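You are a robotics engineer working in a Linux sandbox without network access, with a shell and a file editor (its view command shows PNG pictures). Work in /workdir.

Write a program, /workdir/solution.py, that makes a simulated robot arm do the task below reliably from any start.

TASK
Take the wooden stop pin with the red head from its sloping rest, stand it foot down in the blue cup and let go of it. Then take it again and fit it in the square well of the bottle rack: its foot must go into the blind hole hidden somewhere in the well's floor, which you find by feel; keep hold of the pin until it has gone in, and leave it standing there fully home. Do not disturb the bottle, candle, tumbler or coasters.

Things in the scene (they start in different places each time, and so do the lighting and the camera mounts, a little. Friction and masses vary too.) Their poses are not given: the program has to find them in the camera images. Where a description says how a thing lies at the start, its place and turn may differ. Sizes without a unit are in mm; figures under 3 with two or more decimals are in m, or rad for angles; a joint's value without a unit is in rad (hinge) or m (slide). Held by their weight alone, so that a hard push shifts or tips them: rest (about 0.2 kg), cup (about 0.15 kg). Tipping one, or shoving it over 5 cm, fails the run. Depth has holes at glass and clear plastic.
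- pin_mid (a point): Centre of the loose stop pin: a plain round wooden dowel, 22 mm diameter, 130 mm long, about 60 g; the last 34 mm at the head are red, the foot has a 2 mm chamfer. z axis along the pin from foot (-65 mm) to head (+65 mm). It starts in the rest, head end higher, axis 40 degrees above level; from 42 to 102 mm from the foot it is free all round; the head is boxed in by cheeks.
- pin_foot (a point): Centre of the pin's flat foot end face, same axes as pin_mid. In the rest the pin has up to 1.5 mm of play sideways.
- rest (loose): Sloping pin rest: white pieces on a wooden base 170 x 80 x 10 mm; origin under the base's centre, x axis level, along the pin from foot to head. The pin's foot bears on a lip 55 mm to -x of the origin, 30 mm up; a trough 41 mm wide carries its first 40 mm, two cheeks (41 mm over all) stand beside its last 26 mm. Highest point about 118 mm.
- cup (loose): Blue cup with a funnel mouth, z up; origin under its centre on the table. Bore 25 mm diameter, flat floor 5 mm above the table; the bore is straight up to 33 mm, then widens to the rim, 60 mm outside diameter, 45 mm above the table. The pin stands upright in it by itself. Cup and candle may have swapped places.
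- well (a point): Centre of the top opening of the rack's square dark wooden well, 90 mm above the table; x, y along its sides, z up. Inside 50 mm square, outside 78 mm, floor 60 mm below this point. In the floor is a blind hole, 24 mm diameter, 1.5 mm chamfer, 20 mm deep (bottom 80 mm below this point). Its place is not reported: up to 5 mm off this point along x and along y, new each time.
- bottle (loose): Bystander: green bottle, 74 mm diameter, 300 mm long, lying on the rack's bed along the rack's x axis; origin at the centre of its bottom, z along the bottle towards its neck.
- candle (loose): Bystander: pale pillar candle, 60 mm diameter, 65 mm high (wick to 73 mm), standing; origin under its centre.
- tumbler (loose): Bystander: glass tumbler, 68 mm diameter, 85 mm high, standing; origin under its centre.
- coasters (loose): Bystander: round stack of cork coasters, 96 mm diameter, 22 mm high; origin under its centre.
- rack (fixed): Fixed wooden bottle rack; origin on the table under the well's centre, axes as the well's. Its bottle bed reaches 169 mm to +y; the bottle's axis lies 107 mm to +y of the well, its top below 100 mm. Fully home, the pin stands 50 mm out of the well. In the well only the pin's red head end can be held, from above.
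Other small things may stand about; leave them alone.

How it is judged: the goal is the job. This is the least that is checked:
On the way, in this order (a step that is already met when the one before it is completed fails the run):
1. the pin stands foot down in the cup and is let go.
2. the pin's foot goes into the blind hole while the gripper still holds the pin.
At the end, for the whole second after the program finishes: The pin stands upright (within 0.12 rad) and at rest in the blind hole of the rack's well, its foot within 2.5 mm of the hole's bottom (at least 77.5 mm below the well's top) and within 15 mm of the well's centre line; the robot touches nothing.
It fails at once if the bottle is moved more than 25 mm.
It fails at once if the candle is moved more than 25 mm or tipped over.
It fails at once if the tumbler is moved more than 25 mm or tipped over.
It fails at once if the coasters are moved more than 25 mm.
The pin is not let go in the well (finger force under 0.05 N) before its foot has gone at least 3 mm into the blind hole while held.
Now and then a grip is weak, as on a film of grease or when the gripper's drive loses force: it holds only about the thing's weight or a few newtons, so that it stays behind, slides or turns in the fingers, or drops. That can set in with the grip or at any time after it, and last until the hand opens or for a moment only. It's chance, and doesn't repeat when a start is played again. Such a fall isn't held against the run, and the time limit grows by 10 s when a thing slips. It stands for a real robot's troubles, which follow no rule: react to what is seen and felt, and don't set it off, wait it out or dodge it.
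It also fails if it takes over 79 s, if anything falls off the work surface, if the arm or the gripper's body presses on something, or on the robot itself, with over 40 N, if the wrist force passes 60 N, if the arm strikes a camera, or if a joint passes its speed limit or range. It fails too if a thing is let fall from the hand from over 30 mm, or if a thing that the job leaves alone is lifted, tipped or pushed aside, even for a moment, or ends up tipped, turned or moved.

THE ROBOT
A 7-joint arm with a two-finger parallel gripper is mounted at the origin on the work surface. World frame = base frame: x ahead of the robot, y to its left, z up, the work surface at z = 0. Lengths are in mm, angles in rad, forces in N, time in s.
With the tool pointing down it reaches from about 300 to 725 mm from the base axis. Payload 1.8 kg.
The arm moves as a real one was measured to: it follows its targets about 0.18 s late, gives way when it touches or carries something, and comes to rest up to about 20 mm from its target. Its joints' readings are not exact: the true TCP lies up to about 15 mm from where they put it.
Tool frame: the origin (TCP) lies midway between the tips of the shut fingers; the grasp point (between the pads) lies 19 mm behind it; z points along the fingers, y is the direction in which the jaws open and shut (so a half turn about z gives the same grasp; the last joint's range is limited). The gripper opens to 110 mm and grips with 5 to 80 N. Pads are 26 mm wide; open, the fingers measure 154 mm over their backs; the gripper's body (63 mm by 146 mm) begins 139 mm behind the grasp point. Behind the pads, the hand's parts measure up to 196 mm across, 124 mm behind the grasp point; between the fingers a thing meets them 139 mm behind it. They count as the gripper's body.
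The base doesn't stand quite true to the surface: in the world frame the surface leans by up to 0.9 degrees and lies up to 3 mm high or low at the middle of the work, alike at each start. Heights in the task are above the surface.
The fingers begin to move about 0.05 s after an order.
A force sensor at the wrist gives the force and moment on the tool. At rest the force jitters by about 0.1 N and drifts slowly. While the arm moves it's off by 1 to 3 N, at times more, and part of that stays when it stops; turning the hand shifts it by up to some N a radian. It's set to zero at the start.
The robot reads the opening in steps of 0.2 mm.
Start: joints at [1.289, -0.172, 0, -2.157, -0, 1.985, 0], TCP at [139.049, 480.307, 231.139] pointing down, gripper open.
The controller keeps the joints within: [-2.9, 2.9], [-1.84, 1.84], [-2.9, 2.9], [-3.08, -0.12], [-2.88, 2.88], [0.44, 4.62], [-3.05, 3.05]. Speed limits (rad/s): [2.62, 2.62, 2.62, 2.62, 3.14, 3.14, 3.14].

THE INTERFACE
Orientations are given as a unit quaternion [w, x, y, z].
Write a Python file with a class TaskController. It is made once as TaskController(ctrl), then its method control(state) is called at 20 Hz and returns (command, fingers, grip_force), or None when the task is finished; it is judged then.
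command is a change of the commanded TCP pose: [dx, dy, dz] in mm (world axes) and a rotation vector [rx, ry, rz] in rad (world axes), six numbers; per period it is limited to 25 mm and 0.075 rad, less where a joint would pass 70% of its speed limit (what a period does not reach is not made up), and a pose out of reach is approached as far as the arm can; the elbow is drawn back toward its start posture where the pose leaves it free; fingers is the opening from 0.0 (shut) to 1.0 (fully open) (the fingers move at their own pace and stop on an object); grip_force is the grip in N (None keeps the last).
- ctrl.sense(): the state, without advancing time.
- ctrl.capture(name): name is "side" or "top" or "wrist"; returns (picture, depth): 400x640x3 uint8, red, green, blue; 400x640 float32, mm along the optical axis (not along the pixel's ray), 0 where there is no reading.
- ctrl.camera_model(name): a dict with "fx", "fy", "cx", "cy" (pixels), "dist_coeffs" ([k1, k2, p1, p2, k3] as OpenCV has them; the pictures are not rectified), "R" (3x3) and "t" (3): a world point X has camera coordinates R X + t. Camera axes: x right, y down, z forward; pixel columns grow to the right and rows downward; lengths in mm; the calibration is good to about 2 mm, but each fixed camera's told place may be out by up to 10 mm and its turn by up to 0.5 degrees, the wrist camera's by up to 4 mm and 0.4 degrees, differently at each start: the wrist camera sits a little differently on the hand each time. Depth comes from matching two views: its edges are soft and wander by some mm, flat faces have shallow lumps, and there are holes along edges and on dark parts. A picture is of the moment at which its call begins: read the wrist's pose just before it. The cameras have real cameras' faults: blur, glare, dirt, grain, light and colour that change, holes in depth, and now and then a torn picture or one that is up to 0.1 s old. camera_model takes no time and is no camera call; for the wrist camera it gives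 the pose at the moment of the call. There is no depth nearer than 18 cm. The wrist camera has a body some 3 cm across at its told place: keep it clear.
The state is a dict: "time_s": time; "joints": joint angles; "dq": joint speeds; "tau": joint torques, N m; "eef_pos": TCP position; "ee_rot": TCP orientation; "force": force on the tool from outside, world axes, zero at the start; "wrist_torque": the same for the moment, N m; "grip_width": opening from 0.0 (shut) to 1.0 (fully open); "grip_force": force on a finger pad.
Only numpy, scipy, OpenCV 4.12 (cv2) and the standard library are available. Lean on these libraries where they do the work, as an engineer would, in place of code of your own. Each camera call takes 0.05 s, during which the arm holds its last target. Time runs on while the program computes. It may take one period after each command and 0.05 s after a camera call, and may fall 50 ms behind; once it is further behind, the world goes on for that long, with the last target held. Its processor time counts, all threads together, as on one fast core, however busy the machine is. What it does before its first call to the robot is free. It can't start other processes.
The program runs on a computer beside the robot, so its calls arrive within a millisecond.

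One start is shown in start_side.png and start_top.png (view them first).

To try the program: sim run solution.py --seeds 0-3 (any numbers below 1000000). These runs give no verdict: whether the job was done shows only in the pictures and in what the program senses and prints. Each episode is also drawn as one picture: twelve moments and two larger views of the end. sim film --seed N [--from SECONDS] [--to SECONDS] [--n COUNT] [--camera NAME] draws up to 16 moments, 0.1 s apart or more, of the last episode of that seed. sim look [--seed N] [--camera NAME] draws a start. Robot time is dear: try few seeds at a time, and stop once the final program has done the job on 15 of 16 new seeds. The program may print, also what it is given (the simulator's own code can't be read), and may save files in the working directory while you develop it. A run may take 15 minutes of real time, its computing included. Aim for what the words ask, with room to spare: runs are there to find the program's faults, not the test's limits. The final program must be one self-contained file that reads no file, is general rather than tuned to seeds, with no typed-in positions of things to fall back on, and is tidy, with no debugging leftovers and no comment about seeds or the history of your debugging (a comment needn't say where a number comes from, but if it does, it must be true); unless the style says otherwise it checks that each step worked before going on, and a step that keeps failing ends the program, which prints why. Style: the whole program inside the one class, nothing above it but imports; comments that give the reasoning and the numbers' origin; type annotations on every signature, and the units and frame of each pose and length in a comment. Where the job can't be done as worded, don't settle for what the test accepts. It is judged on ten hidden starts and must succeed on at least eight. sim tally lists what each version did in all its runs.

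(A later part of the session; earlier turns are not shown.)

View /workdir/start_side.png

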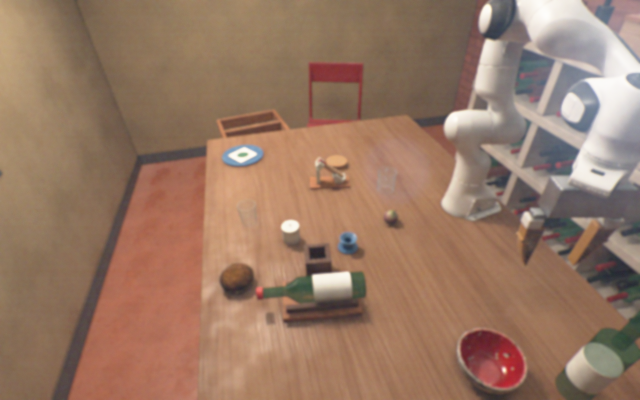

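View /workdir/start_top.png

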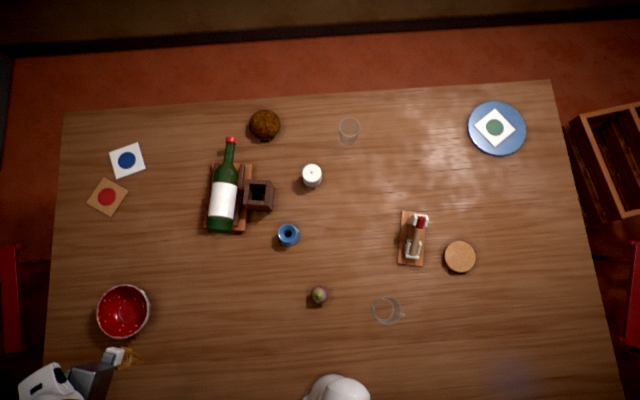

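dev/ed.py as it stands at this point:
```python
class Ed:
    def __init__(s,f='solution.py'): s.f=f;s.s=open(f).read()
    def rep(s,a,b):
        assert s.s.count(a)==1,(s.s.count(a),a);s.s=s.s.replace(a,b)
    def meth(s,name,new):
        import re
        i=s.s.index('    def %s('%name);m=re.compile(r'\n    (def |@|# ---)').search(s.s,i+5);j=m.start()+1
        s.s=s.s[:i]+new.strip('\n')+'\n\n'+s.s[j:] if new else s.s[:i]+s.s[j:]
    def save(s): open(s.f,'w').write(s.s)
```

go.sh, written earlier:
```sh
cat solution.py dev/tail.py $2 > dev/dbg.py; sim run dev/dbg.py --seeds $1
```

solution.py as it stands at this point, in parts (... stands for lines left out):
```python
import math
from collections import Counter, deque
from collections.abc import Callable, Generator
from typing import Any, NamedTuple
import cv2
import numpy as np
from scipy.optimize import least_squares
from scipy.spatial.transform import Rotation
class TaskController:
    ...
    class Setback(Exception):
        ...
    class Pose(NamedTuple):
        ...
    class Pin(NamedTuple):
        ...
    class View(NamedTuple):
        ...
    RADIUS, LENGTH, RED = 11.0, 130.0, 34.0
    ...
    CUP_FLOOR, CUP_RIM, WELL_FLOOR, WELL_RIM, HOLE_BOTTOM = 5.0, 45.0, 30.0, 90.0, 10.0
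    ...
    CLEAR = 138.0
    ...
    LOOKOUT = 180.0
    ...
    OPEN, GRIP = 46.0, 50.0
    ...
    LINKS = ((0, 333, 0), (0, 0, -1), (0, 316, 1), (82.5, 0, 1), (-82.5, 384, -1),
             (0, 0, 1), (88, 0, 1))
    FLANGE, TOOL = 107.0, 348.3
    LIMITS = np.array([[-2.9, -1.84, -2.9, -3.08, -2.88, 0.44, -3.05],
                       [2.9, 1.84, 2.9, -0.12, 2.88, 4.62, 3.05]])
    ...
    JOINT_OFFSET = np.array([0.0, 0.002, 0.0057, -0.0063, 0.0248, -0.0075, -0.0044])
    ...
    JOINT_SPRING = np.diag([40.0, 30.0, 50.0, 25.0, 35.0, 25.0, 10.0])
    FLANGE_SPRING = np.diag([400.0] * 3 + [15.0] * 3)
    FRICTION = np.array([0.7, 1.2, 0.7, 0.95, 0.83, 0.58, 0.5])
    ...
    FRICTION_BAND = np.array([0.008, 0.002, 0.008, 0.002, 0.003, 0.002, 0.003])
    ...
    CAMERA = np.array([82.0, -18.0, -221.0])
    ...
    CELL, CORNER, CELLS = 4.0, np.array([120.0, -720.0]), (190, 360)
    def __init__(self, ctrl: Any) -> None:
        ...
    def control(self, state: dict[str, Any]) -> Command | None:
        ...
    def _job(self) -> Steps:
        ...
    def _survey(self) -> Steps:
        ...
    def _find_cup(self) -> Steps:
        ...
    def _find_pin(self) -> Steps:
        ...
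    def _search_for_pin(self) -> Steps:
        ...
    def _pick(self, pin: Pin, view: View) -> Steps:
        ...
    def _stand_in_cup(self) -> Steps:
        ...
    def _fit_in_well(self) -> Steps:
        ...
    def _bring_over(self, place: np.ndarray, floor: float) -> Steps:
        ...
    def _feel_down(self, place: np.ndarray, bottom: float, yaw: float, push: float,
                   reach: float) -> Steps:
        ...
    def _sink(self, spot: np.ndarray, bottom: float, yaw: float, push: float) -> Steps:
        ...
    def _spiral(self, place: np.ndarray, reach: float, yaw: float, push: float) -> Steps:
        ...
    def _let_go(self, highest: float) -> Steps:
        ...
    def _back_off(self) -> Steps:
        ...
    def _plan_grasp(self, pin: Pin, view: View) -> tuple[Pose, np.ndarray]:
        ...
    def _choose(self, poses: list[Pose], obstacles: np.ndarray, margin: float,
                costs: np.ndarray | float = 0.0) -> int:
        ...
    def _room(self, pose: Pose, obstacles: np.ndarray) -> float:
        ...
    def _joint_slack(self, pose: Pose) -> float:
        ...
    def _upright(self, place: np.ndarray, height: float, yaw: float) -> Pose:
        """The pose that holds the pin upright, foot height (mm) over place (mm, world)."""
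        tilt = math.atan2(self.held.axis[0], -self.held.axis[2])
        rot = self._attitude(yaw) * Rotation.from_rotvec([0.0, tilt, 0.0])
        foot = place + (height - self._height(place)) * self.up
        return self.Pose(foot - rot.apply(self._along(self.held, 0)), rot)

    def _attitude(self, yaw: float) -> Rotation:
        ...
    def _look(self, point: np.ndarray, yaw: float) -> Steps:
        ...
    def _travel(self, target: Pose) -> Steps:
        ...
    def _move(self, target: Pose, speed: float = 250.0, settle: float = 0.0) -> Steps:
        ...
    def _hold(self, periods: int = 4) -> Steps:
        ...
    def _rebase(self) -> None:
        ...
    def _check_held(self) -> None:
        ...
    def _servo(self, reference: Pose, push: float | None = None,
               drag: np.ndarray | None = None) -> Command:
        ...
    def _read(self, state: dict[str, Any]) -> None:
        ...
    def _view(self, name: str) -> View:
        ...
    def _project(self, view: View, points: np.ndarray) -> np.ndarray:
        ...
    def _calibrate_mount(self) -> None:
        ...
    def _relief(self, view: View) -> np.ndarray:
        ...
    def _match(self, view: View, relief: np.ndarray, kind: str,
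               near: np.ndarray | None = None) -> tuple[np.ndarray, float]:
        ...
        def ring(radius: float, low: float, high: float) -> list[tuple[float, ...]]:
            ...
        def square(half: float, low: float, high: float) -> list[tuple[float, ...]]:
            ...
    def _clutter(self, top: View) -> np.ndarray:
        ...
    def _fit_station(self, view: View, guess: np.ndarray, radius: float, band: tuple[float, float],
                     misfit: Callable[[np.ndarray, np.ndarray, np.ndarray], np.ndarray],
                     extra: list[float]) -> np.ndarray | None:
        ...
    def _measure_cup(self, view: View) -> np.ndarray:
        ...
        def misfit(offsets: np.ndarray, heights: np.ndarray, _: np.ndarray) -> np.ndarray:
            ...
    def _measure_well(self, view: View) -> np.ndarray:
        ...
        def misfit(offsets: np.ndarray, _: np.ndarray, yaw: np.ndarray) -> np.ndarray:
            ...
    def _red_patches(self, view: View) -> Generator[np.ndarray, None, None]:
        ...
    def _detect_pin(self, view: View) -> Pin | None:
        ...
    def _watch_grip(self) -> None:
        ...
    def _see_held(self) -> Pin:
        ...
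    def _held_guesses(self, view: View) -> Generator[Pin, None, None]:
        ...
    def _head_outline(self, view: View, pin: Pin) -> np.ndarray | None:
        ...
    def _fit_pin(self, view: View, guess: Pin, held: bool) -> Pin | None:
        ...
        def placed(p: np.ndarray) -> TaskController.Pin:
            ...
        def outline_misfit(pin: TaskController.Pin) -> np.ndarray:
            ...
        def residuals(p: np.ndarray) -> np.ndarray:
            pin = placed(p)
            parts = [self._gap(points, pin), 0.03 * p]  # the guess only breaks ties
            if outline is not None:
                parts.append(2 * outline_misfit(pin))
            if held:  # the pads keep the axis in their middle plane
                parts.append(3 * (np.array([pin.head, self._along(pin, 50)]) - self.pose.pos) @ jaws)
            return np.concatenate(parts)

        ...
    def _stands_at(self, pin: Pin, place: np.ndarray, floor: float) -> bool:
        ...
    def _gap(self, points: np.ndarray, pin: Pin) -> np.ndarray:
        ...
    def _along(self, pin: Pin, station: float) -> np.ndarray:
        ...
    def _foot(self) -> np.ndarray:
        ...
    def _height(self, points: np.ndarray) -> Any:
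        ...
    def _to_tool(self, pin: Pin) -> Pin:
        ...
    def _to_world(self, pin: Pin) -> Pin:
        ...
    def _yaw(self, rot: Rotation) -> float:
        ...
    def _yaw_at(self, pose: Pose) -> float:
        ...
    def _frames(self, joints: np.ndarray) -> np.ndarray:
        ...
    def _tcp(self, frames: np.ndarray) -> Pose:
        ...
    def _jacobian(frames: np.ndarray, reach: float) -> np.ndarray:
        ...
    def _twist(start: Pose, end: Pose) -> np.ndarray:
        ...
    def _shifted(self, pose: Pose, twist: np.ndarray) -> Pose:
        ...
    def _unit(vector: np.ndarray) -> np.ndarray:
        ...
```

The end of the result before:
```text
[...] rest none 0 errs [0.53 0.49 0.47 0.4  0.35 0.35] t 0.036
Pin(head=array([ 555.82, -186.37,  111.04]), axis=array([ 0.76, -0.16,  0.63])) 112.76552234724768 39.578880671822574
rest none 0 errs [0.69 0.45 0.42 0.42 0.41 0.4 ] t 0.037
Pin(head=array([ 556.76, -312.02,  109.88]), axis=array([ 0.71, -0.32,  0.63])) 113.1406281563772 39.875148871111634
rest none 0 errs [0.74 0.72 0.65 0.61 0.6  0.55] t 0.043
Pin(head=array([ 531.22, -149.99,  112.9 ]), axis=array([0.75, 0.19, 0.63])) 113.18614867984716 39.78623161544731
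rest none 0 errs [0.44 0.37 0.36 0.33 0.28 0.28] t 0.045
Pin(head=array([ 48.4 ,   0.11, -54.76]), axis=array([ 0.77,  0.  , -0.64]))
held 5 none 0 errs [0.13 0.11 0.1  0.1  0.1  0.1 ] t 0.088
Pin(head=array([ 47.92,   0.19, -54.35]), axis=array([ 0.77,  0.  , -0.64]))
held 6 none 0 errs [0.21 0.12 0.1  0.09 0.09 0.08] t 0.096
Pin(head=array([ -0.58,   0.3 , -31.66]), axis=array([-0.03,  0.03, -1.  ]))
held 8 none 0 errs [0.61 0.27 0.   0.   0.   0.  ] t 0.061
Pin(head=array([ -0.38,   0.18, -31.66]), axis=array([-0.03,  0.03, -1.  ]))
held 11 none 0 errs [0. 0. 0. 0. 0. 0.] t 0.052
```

```bash
cd /workdir; cat > dev/e2.py <<'E'
from ed import Ed
e=Ed()
e.rep('''        tilt = math.atan2(self.held.axis[0], -self.held.axis[2])
        rot = self._attitude(yaw) * Rotation.from_rotvec([0.0, tilt, 0.0])
''','''        rot = self._attitude(yaw) * Rotation.align_vectors([0.0, 0.0, -1.0], self.held.axis)[0]
''')
e.rep('''            if held:  # the pads keep the axis in their middle plane
                parts.append(3 * (np.array([pin.head, self._along(pin, 50)]) - self.pose.pos) @ jaws)
''','''            if held:  # the pads keep the axis near their middle plane
                parts.append((np.array([pin.head, self._along(pin, 50)]) - self.pose.pos) @ jaws)
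''')
e.save()
E
python3 dev/e2.py; sh dev/go.sh 0,3,8
```

```text
seed 0: ran (38.75 s)
  peaks (forces smoothed over 0.04 s; joint_speed as a share of its limit): {'wrist_N': 4.6, 'joint_speed': 0.69}
  printed:
      6.7 pin [ 617.39 -318.63  111.33] [ 0.65 -0.42  0.63] h 112.6 cup [  20.24 -195.82] well [-123.2  -537.05]
     13.2 held [ 48.33   0.4  -55.5 ] [ 0.77  0.01 -0.64] dfoot [-0.69 -0.28 -0.34] w 18.7 footh 139.1 yaw -0.92
     18.1 sank 3.3 [ 2.41 -1.  ] [-0.81  0.61  3.31]
     18.1 held [ 47.9    0.29 -54.98] [ 0.77  0.01 -0.64] dfoot [-0.53 -0.26  0.4 ] w 18.7 footh 2.6 yaw -0.92
     21.8 pin [516.5  -68.07 133.9 ] [0.01 0.   1.  ] h 134.9 cup [ 2.8  -0.67] well [-140.65 -341.9 ]
     27.9 held [  0.9    0.09 -31.5 ] [ 0. -0. -1.] dfoot [-0.01  0.45  0.19] w 19.2 footh 136.2 yaw -0.92
     31.9 sank 25.3 [2.65 0.6 ] [-0.87 -0.37  5.03]
     33.6 spiral True [4.25 4.19]
     34.6 sank 5.7 [ 1.12 -0.05] [-0.39 -0.53  3.36]
     34.6 sank 5.7 [0. 0.] [-0.39 -0.53  3.36]
     34.6 held [  0.89   0.05 -35.87] [-0.   -0.01 -1.  ] dfoot [ 0.65  0.31 -4.36] w 16.4 footh 10.0 yaw -0.91
     37.4 pin [663.02 278.05 137.45] [0.   0.01 1.  ] h 139.9 cup [146.94 345.27] well [6.3 3.7]
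    Done: the pin stands fully home in the hole.
    key 566398
seed 3: ran (59.25 s)
  peaks (forces smoothed over 0.04 s; joint_speed as a share of its limit): {'wrist_N': 7.63, 'joint_speed': 0.43}
  printed:
      6.3 pin [ 610.72 -261.24  112.19] [ 0.77 -0.08  0.63] h 112.7 cup [-166.14 -322.4 ] well [ -50.02 -349.97]
     13.8 held [ 46.53  -0.85 -53.71] [ 0.77 -0.02 -0.64] dfoot [-0.99  1.53  0.32] w 18.7 footh 135.0 yaw 1.41
     18.1 sank 1.9 [1.77 1.25] [-1.72 -0.26  4.67]
     18.1 held [ 46.62  -0.91 -53.6 ] [ 0.77 -0.02 -0.64] dfoot [-0.18 -0.43 -0.21] w 18.7 footh 1.9 yaw 1.42
     21.8 pin [677.82  73.68 133.51] [-0.01 -0.01  1.  ] h 134.7 cup [2.71 2.59] well [118.82 -24.98]
     28.3 held [ -0.09  -0.48 -31.55] [ 0.01  0.   -1.  ] dfoot [-0.75 -1.06  0.01] w 17.9 footh 137.4 yaw 0.18
     31.8 sank 34.5 [3.78 0.9 ] [-0.84 -0.28  4.57]
    Trying again: the pin turned in the fingers.
     34.8 back off
     38.2 held [ -0.31  -0.42 -26.98] [ 0.01  0.   -1.  ] dfoot [-1.73  1.49  0.  ] w 15.7 footh 136.4 yaw 0.11
     42.8 sank 4.9 [2.36 0.31] [-0.68 -0.05  4.15]
     42.8 held [ -0.03  -0.51 -27.01] [ 0.03 -0.   -1.  ] dfoot [-2.5   0.43 -0.09] w 15.7 footh 4.9 yaw 0.11
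     45.4 pin [677.24  75.05 133.4 ] [0.   0.01 1.  ] h 134.6 cup [1.18 0.01] well [117.   -25.24]
     50.5 held [  1.19   0.14 -30.62] [ 0.01  0.01 -1.  ] dfoot [-0.93 -0.55  2.21] w 15.9 footh 134.9 yaw 0.18
     54.8 sank 10.1 [ 0.36 -0.06] [-1.72 -0.28  4.91]
     55.3 sank 10.0 [0.74 0.1 ] [-2.13 -0.75  7.21]
     55.3 held [  1.62  -0.13 -30.66] [ 0.05  0.   -1.  ] dfoot [-4.43  0.32 -0.18] w 15.9 footh 10.1 yaw 0.18
     57.9 pin [555.89  99.76 139.1 ] [-0.01  0.02  1.  ] h 139.6 cup [-118.82   22.87] well [-3.2  -1.55]
    Done: the pin stands fully home in the hole.
    key 546624
seed 8: ran (41.75 s)
  peaks (forces smoothed over 0.04 s; joint_speed as a share of its limit): {'wrist_N': 6.02, 'joint_speed': 0.71}
  printed:
      6.0 pin [ 555.58 -186.45  111.09] [ 0.76 -0.16  0.63] h 112.9 cup [-158.45  -71.44] well [  32.62 -492.61]
     12.4 held [ 47.47   0.15 -55.12] [ 0.77  0.   -0.64] dfoot [-0.42 -0.46 -0.29] w 18.7 footh 134.5 yaw -0.67
     17.6 sank 3.5 [ 2.25 -0.79] [-0.79  0.12  3.37]
     17.6 held [ 47.53   0.01 -54.53] [ 0.77 -0.   -0.63] dfoot [-0.86  0.61 -0.53] w 18.7 footh 3.2 yaw -0.68
     21.3 pin [618.46 -94.71 132.95] [0.02 0.02 1.  ] h 134.7 cup [ 0.71 -2.37] well [ 191.77 -423.53]
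    Trying again: the pin slipped out of the fingers.
     24.6 back off
     26.3 pin [617.49 -94.78 133.18] [0.02 0.02 1.  ] h 135.0 cup [-2.06 -2.08] well [ 190.2  -424.54]
     33.6 held [  1.13  -0.13 -31.91] [-0.    0.01 -1.  ] dfoot [ 0.4  -1.34 -0.01] w 16.2 footh 136.6 yaw -0.66
     37.2 sank 10.2 [3.01 1.78] [-0.07 -0.06  3.94]
     37.9 sank 10.1 [ 0.99 -0.35] [-1.07 -0.6   6.43]
     37.9 held [  1.25  -0.14 -32.08] [ 0.01  0.   -1.  ] dfoot [-0.83  0.57 -0.17] w 16.2 footh 10.3 yaw -0.65
     40.4 pin [428.72 328.46 138.81] [0.02 0.01 1.  ] h 139.9 cup [-188.94  422.36] well [ 2.34 -0.15]
    Done: the pin stands fully home in the hole.
    key 562170
seed 0 drawn, picture: /workdir/pics/film_35_0.png
seed 3 drawn, picture: /workdir/pics/film_35_3.png
seed 8 drawn, picture: /workdir/pics/film_35_8.png
3 run
```

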